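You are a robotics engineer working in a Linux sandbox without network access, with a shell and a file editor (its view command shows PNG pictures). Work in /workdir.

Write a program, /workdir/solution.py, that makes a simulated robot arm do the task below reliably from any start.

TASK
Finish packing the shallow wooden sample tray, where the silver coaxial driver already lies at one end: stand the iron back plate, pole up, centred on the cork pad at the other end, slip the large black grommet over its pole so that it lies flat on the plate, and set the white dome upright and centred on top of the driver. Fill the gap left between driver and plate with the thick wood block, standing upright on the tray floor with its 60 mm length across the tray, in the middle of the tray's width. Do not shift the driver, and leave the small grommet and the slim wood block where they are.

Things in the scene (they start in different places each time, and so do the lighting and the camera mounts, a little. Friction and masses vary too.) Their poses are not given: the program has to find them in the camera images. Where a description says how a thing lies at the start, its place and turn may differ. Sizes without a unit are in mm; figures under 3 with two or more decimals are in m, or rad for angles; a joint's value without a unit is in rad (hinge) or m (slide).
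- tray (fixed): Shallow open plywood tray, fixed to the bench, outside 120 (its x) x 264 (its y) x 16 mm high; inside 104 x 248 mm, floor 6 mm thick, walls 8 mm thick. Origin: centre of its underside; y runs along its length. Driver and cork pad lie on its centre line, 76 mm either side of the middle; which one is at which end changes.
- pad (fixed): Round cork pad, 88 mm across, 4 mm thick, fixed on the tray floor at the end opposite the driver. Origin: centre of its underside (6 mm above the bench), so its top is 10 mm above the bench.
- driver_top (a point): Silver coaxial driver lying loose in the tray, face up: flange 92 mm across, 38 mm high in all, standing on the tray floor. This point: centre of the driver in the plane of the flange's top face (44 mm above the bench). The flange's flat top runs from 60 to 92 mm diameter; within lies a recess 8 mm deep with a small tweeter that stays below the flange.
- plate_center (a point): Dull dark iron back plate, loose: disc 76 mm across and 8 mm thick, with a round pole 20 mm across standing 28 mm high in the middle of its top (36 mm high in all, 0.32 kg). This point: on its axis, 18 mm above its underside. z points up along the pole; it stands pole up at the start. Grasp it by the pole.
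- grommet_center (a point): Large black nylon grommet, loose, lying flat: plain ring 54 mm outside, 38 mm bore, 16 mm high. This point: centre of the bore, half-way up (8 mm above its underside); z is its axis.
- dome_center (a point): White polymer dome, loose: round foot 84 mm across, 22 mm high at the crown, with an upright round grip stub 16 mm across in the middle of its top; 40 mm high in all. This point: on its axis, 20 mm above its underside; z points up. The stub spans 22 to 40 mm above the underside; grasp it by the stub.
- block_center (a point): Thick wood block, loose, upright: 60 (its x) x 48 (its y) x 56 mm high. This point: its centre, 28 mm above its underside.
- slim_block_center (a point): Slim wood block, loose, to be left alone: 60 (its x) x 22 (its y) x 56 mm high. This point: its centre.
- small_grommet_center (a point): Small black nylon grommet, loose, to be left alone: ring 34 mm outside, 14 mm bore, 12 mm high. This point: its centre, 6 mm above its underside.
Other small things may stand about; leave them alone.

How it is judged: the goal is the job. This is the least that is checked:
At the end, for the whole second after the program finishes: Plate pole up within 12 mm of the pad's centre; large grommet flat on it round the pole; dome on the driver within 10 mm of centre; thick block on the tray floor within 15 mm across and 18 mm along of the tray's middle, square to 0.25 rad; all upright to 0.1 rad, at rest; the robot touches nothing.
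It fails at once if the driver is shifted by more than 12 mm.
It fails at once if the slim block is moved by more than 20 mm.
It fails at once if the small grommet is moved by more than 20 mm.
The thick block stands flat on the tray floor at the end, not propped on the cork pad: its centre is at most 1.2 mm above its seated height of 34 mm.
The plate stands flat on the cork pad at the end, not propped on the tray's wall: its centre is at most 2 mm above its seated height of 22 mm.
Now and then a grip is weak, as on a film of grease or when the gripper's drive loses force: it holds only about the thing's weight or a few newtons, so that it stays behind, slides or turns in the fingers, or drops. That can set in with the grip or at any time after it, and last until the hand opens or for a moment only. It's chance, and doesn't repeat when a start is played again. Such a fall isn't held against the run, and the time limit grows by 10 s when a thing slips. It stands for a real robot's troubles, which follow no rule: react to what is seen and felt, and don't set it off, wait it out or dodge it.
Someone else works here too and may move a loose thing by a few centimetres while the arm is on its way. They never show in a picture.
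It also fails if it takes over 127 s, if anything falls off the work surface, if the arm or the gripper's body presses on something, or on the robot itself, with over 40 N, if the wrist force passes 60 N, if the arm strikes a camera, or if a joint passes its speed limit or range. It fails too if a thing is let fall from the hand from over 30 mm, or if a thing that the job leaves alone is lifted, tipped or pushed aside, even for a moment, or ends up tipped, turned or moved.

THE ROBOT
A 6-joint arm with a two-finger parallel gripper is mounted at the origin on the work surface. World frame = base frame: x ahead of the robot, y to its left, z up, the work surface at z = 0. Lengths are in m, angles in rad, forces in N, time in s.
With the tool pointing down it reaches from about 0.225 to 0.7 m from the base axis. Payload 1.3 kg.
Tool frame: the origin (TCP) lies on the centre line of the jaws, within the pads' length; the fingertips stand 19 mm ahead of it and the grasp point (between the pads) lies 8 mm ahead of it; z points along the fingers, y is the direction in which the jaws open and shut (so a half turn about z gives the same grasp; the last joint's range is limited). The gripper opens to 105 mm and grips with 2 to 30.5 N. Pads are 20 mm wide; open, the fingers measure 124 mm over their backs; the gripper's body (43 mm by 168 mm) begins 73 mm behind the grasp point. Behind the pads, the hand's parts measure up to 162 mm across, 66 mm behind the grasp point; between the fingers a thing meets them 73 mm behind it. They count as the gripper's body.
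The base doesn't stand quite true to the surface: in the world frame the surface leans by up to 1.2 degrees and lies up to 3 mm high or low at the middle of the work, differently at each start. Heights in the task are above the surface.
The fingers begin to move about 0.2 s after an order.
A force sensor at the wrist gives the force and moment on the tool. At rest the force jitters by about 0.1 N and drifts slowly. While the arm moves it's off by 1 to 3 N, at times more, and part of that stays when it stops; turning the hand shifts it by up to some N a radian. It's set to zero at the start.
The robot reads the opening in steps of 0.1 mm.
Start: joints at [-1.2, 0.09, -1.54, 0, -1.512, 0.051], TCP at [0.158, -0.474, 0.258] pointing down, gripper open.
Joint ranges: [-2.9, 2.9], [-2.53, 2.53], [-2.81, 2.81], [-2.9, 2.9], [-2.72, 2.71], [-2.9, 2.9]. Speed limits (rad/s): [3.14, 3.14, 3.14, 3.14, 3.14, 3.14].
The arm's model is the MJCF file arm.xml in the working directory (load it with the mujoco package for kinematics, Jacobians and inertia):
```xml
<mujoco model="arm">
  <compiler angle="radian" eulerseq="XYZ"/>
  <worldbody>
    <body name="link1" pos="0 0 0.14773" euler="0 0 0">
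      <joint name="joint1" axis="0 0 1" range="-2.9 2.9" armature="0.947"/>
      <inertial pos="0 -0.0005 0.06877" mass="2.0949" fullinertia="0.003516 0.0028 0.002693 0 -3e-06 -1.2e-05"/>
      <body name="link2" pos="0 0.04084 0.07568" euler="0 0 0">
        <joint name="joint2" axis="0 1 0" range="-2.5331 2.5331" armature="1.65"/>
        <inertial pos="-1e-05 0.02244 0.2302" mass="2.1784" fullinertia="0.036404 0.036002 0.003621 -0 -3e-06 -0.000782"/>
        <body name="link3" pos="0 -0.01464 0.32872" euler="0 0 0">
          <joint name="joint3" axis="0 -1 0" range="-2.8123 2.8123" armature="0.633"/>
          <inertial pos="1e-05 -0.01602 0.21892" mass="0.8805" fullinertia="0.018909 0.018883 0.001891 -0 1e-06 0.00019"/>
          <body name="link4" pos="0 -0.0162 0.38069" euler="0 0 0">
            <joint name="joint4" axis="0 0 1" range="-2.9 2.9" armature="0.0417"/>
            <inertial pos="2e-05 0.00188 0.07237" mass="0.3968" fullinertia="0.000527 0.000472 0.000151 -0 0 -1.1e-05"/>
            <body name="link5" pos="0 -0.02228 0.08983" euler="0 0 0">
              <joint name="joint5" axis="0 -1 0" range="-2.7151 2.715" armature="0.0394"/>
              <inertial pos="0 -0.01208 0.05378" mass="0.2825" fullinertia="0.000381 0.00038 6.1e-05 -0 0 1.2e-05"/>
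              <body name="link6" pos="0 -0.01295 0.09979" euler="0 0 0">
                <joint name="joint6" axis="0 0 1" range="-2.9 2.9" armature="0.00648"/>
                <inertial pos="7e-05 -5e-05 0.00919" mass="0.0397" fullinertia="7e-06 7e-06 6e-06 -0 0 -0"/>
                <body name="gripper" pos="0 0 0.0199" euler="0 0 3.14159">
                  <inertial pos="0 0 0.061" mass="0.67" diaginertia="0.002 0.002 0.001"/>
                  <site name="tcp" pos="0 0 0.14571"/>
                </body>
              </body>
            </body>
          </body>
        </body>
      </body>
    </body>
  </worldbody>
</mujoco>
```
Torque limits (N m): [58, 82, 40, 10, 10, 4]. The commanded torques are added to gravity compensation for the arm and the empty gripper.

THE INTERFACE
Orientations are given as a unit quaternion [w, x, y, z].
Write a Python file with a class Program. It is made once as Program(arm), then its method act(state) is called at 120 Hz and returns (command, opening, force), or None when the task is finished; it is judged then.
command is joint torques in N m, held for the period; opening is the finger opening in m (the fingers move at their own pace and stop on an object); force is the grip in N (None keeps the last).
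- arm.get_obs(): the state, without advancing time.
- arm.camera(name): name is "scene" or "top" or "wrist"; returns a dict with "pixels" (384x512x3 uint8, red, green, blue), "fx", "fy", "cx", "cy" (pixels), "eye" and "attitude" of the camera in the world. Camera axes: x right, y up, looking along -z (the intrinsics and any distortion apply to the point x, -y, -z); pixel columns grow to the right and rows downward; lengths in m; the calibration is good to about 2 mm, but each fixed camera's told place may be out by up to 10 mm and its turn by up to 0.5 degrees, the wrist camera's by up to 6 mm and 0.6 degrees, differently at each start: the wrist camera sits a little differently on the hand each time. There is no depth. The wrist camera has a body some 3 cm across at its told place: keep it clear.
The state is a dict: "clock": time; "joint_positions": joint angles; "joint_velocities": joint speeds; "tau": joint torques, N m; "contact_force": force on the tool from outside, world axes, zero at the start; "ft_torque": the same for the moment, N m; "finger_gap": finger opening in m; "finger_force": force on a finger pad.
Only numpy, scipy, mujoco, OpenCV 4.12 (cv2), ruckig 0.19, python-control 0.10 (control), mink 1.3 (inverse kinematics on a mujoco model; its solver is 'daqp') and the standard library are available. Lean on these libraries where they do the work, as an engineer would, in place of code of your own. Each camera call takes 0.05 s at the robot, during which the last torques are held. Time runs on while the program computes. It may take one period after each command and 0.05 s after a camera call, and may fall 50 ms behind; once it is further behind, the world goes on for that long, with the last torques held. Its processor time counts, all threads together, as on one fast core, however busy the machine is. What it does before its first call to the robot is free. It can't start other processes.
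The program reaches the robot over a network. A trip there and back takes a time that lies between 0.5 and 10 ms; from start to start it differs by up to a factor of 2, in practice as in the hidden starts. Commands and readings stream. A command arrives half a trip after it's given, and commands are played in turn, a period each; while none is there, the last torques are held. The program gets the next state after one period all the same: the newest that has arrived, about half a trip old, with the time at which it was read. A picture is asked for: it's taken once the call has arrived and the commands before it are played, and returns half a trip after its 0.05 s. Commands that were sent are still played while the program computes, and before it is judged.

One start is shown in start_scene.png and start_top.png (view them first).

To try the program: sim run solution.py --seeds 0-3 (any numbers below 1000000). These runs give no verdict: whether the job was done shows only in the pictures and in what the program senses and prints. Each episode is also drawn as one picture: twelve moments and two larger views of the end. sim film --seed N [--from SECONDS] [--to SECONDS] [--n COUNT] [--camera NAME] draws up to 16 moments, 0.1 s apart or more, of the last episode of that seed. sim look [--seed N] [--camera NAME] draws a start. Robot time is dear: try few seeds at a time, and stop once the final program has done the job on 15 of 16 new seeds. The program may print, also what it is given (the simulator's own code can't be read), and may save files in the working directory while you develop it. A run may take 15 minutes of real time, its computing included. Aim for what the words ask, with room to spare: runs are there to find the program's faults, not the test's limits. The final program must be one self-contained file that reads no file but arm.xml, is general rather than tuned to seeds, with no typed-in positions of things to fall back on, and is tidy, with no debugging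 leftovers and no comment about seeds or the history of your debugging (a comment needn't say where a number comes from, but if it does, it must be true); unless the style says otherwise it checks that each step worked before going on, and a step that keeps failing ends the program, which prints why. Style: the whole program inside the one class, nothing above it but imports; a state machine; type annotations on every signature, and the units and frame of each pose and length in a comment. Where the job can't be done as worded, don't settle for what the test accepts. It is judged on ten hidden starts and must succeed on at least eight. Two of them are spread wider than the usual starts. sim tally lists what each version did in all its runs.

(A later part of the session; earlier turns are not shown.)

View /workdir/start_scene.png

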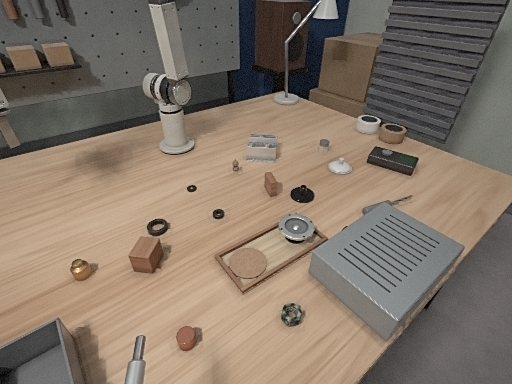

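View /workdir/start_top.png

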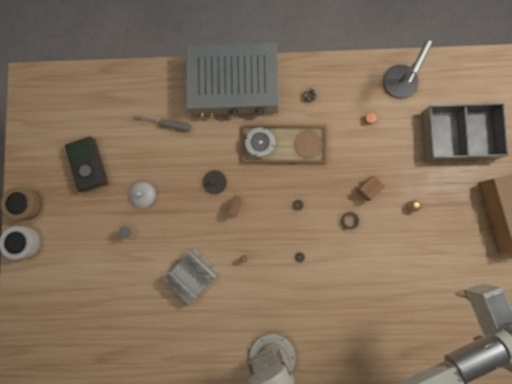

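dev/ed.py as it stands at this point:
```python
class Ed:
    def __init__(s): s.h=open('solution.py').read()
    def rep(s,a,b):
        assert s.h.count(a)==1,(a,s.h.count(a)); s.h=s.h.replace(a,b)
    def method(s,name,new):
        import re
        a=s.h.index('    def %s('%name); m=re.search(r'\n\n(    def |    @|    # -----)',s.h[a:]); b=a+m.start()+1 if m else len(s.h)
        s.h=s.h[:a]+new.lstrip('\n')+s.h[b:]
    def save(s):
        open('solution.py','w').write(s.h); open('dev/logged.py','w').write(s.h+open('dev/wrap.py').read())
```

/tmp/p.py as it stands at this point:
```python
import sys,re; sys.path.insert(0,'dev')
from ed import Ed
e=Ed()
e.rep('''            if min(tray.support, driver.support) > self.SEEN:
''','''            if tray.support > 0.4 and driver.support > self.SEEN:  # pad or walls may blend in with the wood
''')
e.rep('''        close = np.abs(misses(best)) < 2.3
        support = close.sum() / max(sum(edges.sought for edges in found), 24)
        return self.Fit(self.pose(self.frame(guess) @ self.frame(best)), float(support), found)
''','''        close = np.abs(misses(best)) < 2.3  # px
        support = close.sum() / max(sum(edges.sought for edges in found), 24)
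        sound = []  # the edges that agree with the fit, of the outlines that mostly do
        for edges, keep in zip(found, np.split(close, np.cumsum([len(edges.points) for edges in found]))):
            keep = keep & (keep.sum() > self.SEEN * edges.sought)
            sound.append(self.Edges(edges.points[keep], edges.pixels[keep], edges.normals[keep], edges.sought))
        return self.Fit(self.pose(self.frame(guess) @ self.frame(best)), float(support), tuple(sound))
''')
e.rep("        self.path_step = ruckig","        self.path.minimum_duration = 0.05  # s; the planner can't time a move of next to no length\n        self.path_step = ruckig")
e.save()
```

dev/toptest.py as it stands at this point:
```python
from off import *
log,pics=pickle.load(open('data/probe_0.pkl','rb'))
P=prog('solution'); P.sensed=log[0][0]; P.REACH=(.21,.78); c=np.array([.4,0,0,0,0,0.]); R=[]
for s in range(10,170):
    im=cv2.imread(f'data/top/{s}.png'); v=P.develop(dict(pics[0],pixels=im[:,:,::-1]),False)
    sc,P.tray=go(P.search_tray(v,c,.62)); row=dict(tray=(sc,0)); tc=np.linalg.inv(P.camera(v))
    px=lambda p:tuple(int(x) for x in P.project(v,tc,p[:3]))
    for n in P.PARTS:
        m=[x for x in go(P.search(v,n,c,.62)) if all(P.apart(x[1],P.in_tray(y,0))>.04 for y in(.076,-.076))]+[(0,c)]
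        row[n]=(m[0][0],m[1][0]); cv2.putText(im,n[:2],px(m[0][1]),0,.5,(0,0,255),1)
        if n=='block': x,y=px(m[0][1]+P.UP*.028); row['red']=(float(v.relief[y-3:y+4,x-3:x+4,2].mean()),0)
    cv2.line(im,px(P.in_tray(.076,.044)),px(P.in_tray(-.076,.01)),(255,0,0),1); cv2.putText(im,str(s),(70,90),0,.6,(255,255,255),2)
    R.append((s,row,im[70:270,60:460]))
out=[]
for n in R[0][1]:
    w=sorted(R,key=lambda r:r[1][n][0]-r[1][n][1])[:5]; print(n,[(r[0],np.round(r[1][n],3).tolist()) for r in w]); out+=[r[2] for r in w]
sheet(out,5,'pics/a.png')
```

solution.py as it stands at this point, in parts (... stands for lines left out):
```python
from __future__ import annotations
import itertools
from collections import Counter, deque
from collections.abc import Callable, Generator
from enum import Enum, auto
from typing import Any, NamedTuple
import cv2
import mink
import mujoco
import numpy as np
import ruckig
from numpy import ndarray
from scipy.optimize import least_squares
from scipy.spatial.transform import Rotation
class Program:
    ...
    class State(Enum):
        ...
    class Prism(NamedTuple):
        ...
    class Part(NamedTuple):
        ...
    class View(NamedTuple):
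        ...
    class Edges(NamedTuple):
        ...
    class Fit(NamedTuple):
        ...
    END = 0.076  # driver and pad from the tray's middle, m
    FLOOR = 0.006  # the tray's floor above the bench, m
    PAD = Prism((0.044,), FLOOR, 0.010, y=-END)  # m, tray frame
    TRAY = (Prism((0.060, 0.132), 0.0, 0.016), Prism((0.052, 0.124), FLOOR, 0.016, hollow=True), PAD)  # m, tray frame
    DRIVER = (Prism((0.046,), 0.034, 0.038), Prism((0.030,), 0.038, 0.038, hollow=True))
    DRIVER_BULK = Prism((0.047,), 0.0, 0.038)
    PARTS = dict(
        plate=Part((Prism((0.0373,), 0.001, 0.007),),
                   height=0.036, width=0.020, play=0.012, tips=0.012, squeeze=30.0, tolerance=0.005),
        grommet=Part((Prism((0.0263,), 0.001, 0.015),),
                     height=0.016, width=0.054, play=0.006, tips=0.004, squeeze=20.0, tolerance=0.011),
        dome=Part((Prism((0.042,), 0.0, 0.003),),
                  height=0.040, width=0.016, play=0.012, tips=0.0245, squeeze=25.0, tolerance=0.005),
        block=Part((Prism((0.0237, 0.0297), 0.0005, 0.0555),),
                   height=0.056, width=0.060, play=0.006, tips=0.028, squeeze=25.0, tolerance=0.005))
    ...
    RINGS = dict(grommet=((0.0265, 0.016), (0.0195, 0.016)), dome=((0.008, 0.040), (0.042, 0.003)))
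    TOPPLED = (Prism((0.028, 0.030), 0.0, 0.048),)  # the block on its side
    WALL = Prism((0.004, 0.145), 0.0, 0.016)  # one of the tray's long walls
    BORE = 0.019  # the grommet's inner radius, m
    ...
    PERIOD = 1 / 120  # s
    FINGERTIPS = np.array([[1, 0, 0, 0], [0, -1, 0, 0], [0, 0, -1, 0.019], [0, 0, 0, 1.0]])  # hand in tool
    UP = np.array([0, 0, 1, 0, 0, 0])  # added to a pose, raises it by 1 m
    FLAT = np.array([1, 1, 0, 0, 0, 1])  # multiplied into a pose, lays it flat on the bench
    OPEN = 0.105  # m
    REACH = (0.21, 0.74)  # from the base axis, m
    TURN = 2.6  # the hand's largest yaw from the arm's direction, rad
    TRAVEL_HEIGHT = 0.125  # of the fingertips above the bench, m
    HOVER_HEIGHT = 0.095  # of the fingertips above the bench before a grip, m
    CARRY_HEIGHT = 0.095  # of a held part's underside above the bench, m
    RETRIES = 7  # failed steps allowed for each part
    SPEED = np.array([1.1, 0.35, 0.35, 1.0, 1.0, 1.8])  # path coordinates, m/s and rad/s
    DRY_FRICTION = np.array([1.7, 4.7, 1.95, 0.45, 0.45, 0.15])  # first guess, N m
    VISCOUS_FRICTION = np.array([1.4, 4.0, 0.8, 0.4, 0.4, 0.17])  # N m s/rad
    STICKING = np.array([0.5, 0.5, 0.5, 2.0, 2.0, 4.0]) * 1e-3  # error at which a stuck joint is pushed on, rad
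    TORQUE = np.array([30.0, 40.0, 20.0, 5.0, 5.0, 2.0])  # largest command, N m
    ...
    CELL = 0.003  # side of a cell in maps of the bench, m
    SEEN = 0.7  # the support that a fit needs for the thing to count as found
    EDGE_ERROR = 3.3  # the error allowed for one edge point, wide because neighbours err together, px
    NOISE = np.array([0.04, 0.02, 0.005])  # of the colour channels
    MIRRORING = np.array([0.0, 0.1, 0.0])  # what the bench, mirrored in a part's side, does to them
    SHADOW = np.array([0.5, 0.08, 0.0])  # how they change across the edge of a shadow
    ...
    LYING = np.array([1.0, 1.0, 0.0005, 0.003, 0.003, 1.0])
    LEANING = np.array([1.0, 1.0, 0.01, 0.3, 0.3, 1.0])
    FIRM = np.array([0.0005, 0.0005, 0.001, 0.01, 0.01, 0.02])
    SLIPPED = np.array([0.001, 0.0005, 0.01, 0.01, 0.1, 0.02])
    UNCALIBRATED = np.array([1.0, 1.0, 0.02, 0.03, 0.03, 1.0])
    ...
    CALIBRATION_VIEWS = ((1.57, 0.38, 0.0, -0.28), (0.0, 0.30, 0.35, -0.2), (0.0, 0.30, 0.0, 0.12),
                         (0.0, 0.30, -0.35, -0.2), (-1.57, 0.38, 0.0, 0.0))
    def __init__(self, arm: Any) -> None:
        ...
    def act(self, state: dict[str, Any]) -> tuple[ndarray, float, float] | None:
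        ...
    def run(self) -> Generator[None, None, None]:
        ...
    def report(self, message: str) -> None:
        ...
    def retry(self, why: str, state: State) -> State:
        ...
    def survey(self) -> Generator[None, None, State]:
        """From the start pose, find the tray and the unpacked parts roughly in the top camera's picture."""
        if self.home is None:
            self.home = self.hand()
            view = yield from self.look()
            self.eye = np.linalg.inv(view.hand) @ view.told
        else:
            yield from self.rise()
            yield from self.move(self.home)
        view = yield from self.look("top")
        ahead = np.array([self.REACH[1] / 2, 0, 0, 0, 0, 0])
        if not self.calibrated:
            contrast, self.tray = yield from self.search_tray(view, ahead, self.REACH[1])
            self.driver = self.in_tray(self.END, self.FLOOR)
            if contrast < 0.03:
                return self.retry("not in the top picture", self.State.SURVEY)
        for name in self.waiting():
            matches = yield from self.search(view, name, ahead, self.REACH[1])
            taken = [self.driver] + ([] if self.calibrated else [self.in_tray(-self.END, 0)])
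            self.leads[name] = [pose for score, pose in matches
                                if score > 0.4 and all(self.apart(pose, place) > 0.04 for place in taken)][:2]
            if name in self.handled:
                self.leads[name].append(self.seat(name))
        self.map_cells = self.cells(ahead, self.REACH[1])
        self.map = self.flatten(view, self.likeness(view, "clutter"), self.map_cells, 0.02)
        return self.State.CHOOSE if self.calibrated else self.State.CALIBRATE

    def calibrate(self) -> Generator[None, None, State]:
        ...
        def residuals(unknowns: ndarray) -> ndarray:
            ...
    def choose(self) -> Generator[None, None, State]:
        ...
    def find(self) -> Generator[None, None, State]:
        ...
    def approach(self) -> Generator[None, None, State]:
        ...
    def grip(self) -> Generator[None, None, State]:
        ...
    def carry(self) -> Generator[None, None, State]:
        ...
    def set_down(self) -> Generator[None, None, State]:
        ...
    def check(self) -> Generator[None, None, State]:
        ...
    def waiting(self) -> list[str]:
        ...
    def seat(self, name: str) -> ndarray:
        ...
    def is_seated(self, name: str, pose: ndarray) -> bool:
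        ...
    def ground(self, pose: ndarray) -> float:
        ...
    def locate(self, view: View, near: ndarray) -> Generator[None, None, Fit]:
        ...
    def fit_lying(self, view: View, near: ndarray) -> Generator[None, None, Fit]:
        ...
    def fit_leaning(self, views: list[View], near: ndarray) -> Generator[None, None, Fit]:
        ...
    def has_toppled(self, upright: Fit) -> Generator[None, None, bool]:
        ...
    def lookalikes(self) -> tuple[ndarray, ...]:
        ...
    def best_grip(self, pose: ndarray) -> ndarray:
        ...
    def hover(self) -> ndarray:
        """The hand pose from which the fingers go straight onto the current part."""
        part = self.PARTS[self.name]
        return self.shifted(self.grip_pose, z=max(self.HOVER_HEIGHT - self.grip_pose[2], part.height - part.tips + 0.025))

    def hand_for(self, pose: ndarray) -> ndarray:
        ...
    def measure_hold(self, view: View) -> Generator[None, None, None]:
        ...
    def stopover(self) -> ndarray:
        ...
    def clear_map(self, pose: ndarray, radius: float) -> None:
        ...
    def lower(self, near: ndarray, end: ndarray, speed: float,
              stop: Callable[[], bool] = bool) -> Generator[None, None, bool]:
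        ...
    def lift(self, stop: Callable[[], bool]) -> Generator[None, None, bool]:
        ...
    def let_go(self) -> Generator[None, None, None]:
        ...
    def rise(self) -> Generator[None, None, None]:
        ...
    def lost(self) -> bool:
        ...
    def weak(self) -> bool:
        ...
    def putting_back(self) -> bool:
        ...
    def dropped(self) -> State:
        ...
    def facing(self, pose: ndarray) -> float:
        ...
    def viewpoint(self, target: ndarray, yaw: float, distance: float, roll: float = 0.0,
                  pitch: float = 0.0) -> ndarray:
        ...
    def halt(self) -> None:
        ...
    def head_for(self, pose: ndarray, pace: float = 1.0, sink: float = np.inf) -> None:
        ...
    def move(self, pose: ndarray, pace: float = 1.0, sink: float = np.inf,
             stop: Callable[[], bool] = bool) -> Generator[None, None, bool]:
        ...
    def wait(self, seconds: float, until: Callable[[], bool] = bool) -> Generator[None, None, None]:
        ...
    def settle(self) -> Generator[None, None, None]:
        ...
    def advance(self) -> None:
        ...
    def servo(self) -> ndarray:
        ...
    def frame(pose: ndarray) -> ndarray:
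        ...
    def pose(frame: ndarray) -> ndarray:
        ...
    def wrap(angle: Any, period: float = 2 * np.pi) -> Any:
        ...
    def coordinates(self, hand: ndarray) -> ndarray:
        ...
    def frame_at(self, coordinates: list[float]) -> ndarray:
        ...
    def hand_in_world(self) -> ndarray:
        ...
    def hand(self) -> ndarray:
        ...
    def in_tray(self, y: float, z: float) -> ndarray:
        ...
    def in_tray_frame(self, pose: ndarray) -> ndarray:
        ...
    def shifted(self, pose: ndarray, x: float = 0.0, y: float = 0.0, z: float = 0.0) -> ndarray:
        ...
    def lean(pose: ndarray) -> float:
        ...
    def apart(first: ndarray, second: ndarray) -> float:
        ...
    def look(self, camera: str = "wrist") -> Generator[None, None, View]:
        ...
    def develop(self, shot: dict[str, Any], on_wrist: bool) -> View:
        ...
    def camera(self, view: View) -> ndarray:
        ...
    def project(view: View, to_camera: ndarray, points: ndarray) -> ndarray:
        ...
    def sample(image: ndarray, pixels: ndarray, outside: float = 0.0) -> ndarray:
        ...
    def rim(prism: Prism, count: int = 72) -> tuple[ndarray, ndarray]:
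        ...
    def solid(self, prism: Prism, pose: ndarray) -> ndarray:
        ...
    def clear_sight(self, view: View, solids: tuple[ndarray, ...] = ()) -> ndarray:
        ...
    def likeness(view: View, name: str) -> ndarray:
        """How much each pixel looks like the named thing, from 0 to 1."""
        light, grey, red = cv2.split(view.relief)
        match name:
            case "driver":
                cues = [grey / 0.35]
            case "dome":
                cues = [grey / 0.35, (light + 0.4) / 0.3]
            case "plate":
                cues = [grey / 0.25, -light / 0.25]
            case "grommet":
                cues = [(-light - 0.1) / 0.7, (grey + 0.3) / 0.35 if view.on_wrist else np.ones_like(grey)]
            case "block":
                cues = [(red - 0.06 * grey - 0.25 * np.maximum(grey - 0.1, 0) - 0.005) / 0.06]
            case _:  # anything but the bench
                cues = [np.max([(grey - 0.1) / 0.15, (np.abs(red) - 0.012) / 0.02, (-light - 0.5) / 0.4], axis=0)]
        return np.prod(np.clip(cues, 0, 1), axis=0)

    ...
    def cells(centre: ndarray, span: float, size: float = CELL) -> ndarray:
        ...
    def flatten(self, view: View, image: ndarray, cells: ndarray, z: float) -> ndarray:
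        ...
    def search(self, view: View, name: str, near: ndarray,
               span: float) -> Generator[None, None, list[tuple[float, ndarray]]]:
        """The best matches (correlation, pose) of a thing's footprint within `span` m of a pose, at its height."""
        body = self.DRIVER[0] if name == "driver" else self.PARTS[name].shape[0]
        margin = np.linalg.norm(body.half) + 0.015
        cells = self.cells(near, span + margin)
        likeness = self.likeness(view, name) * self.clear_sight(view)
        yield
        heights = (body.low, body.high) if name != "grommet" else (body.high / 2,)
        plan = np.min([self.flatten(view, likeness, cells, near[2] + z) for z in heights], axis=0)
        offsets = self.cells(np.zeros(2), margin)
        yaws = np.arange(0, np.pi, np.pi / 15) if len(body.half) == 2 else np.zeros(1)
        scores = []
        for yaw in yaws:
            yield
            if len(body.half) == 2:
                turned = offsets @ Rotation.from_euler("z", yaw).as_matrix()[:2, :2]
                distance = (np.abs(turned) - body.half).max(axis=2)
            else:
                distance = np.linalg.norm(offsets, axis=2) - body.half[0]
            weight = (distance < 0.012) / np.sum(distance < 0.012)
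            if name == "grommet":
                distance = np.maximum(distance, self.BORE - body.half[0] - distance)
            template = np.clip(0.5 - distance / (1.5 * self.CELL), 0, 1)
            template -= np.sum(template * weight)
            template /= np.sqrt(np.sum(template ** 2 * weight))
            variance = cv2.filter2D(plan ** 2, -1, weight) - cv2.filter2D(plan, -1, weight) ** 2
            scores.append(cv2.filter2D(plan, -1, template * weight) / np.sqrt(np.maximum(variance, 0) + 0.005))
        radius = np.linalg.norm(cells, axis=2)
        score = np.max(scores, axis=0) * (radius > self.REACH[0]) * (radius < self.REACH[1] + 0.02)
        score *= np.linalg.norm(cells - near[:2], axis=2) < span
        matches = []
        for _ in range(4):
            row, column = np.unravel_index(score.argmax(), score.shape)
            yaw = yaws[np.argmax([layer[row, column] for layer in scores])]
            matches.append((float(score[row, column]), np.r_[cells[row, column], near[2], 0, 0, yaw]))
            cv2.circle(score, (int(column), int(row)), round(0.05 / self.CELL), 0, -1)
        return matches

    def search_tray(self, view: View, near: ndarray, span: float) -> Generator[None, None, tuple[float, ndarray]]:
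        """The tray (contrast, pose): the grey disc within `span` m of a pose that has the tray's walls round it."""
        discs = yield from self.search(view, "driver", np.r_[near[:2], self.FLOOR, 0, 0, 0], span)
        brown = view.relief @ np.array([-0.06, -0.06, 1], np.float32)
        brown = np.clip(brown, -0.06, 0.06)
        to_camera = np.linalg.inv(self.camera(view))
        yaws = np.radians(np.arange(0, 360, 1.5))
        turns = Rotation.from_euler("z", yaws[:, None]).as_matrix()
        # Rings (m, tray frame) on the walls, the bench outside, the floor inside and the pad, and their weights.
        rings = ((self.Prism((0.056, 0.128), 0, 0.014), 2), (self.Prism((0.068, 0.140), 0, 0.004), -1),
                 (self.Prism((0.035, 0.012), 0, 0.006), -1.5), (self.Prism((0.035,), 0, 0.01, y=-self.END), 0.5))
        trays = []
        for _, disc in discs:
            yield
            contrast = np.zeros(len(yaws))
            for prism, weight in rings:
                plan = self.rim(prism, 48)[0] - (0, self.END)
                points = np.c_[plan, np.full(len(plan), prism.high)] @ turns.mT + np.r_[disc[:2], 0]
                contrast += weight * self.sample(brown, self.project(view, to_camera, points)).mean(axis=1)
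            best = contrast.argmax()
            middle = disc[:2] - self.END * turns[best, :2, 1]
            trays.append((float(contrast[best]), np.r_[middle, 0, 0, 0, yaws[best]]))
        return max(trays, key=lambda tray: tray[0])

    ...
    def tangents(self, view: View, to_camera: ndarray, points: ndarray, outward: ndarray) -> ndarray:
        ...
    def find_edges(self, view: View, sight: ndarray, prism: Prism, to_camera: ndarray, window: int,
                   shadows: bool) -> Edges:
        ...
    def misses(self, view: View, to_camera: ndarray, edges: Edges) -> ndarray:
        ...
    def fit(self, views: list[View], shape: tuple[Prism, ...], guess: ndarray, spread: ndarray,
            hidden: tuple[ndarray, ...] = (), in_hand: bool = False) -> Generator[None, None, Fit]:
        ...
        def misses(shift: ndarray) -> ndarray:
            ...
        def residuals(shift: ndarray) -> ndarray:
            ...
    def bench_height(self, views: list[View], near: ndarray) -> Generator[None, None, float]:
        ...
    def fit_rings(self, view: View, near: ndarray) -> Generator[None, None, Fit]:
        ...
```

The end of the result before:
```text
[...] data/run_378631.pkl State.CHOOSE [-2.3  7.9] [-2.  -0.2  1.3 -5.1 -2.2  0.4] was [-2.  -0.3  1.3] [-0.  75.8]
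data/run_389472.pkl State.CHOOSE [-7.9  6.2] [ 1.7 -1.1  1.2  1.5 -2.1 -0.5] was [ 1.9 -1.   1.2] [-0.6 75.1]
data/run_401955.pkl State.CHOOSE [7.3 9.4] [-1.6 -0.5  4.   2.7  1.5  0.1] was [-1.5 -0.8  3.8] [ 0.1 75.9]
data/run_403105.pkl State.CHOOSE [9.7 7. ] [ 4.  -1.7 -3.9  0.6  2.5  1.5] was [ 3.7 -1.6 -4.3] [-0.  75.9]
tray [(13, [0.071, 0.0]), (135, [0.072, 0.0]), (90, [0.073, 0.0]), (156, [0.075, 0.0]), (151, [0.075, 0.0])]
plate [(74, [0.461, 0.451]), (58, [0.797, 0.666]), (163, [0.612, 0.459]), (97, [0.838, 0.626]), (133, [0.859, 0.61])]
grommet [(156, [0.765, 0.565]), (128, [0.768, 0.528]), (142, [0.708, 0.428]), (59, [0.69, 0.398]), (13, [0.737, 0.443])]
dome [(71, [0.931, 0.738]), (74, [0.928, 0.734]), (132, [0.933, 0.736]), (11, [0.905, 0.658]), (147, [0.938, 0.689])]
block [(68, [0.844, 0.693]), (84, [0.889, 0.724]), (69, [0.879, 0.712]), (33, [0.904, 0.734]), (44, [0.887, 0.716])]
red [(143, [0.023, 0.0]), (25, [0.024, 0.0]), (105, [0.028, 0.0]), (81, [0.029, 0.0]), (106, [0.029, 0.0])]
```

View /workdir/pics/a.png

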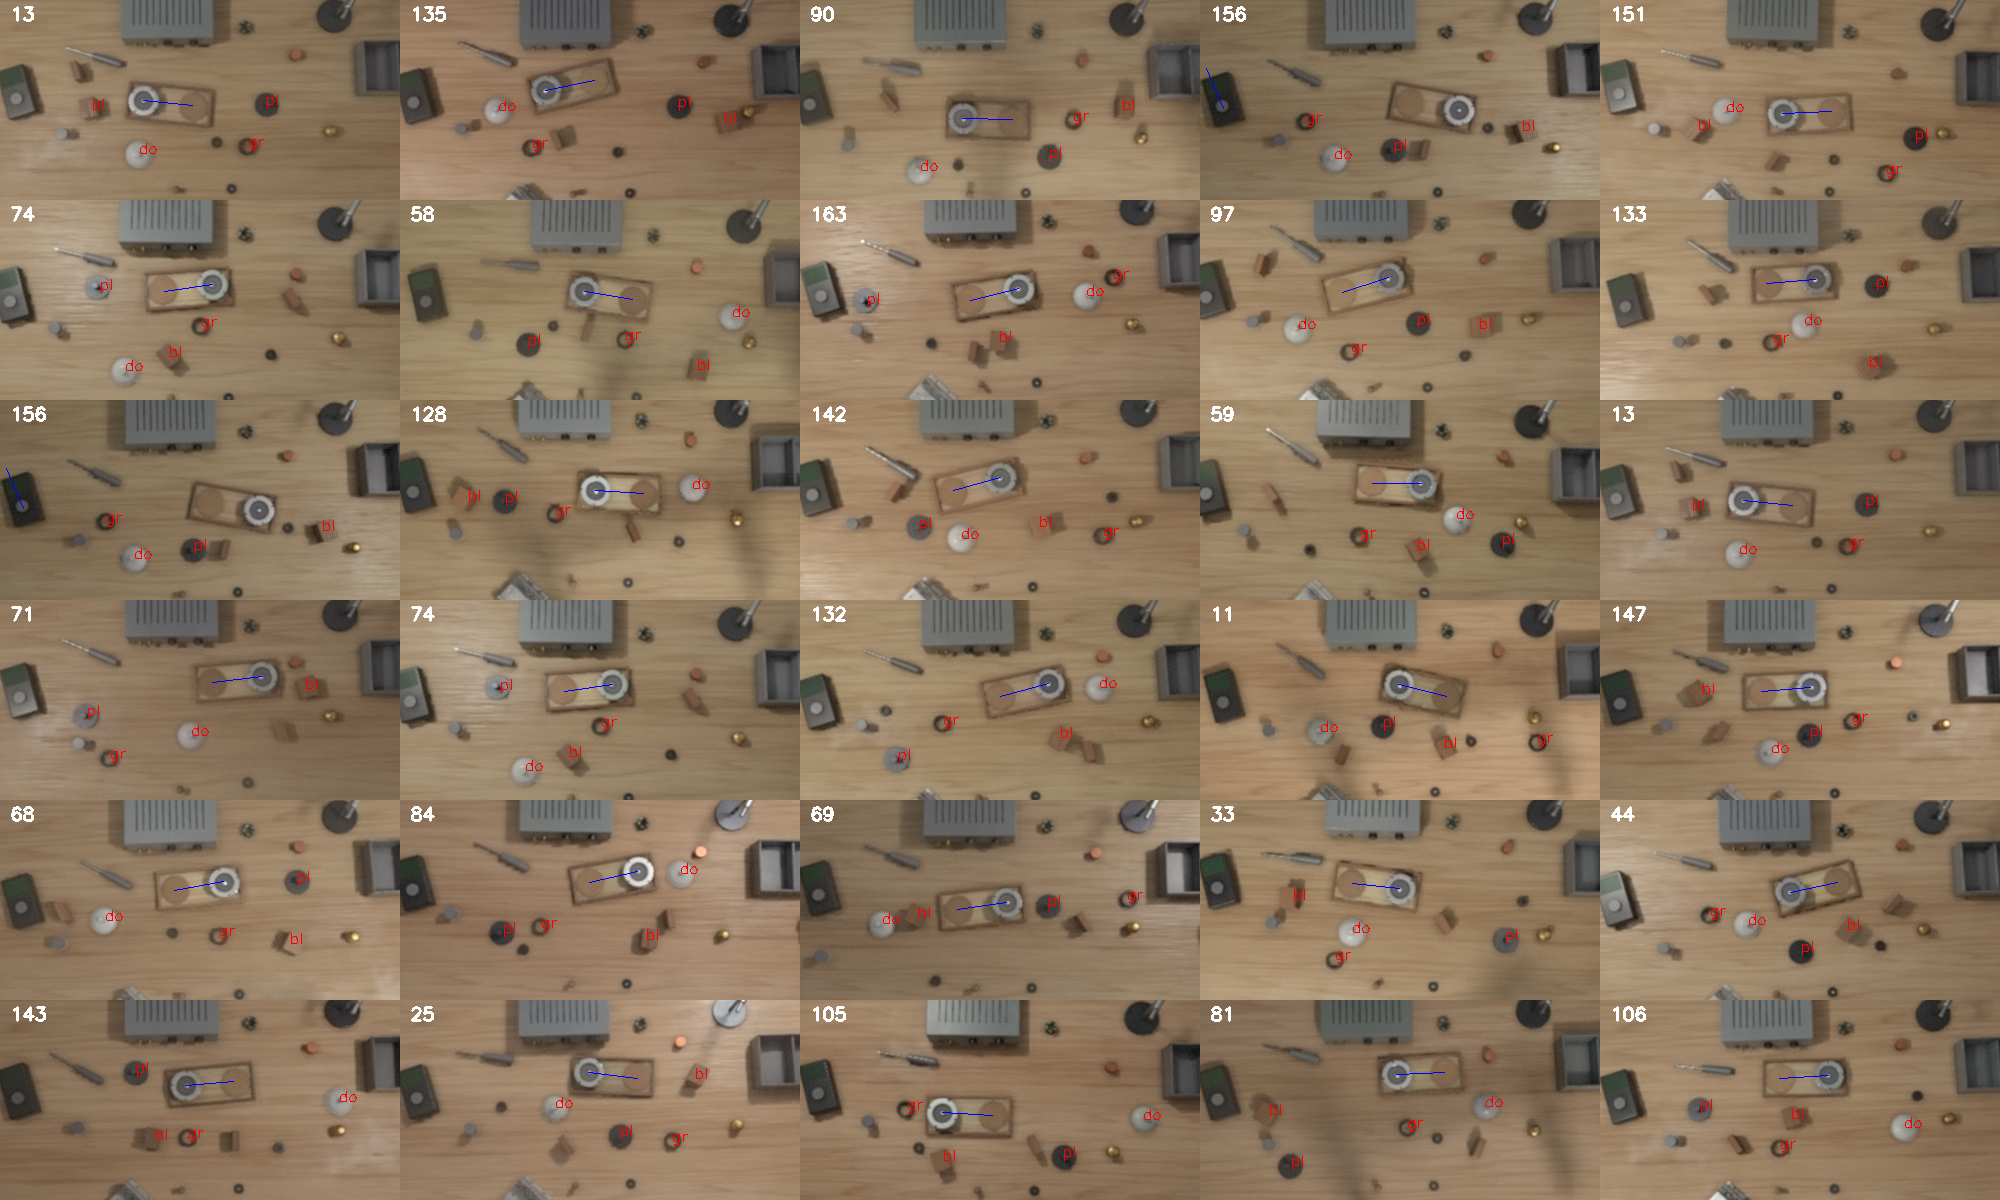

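```bash
cd /workdir; cat > /tmp/p.py <<'E'
import sys,re; sys.path.insert(0,'dev')
from ed import Ed
e=Ed()
e.rep("        for _, disc in discs:","        for roundness, disc in discs:")
e.rep("trays.append((float(contrast[best]),","trays.append((float(contrast[best]) * roundness ** 2,")
e.rep("The tray (contrast, pose): the grey","The tray (score, pose): the grey")
e.rep("contrast, self.tray = yield","score, self.tray = yield"); e.rep("if contrast < 0.03:","if score < 0.02:")
e.rep("cues = [grey / 0.25, -light / 0.25]","cues = [grey / 0.25, (0.35 - light) / 0.35]")
e.rep('''        for name in self.waiting():
            matches = yield from self.search(view, name, ahead, self.REACH[1])
            taken = [self.driver] + ([] if self.calibrated else [self.in_tray(-self.END, 0)])
            self.leads[name] = [pose for score, pose in matches
                                if score > 0.4 and all(self.apart(pose, place) > 0.04 for place in taken)][:2]
''','''        taken = [self.driver] + ([] if self.handled else [self.in_tray(-self.END, 0)])
        for name in reversed(self.waiting()):  # the dome before the plate, which can glare as brightly
            matches = yield from self.search(view, name, ahead, self.REACH[1])
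            matches = [(score, pose) for score, pose in matches
                       if score > 0.4 and all(self.apart(pose, place) > 0.04 for place in taken)]
            self.leads[name] = [pose for _, pose in matches[:2]]
            taken += [pose for score, pose in matches[:1] if score > 0.8]
''')
e.rep("        for _ in range(4):\n            row","        for _ in range(5):\n            row")
e.rep('''        return self.shifted(self.grip_pose, z=max(self.HOVER_HEIGHT - self.grip_pose[2], part.height - part.tips + 0.025))
''','''        over_part = part.height - part.tips + 0.025
        return self.shifted(self.grip_pose, z=max(self.HOVER_HEIGHT - self.grip_pose[2], over_part))
''')
e.save()
E
python /tmp/p.py
python - <<'E'
s=open('dev/toptest.py').read()
s=s.replace("    for n in P.PARTS:\n","    taken=[P.in_tray(y,0) for y in(.076,-.076)]\n    for n in reversed(P.PARTS):\n").replace("all(P.apart(x[1],P.in_tray(y,0))>.04 for y in(.076,-.076))]+[(0,c)]","all(P.apart(x[1],t)>.04 for t in taken)]+[(0,c)]*2; taken+=[m[0][1]]*(m[0][0]>.8)")
s=s.replace("    cv2.line","    row['trayplace']=(-np.hypot(P.tray[0]-.6,P.tray[1]),0)\n    cv2.line")
open('dev/toptest.py','w').write(s)
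E
python dev/toptest.py; cat dev/logged.py dev/inject2.py > dev/inj.py; sim run dev/inj.py --seeds 32
```

View /workdir/pics/a.png

```text
tray [(108, [0.057, 0.0]), (13, [0.062, 0.0]), (135, [0.062, 0.0]), (156, [0.063, 0.0]), (90, [0.066, 0.0])]
block [(68, [0.844, 0.693]), (84, [0.889, 0.724]), (69, [0.879, 0.712]), (33, [0.904, 0.734]), (44, [0.887, 0.716])]
red [(143, [0.023, 0.0]), (25, [0.024, 0.0]), (105, [0.028, 0.0]), (81, [0.029, 0.0]), (106, [0.029, 0.0])]
dome [(71, [0.931, 0.738]), (74, [0.928, 0.734]), (132, [0.933, 0.736]), (11, [0.905, 0.658]), (147, [0.938, 0.689])]
grommet [(128, [0.768, 0.528]), (142, [0.708, 0.428]), (59, [0.69, 0.398]), (13, [0.737, 0.443]), (62, [0.766, 0.469])]
plate [(58, [0.735, 0.672]), (133, [0.809, 0.651]), (151, [0.768, 0.591]), (146, [0.829, 0.649]), (79, [0.727, 0.544])]
trayplace [(155, [-0.184, 0.0]), (112, [-0.159, 0.0]), (61, [-0.156, 0.0]), (15, [-0.14, 0.0]), (20, [-0.139, 0.0])]
seed 32: ran (105.0 s, 0.71 s of it while the program computed)
  peaks (forces smoothed over 0.04 s; joint_speed as a share of its limit): {'wrist_N': 7.9, 'joint_speed': 0.62}
  printed:
      19.9 s  plate: came to rest 5 mm above its seat
      35.4 s  grommet: came to rest 26 mm above its seat
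      39.2 s  grommet: came to rest 24 mm above its seat
      75.5 s  block: the grip went weak, so it was put down again
      86.9 s  block: came to rest 43 mm above its seat
      93.3 s  dome: not seen on its seat
     103.3 s  the tray is packed; mm off centre: plate 0.6, grommet 1.0, dome 0.7, block 0.4
    saved data/run_363638.pkl friction [1.381  4.7399 2.0508 0.4839 0.4806 0.1835]
seed 32 drawn, picture: /workdir/pics/film_18_32.png
1 run
```

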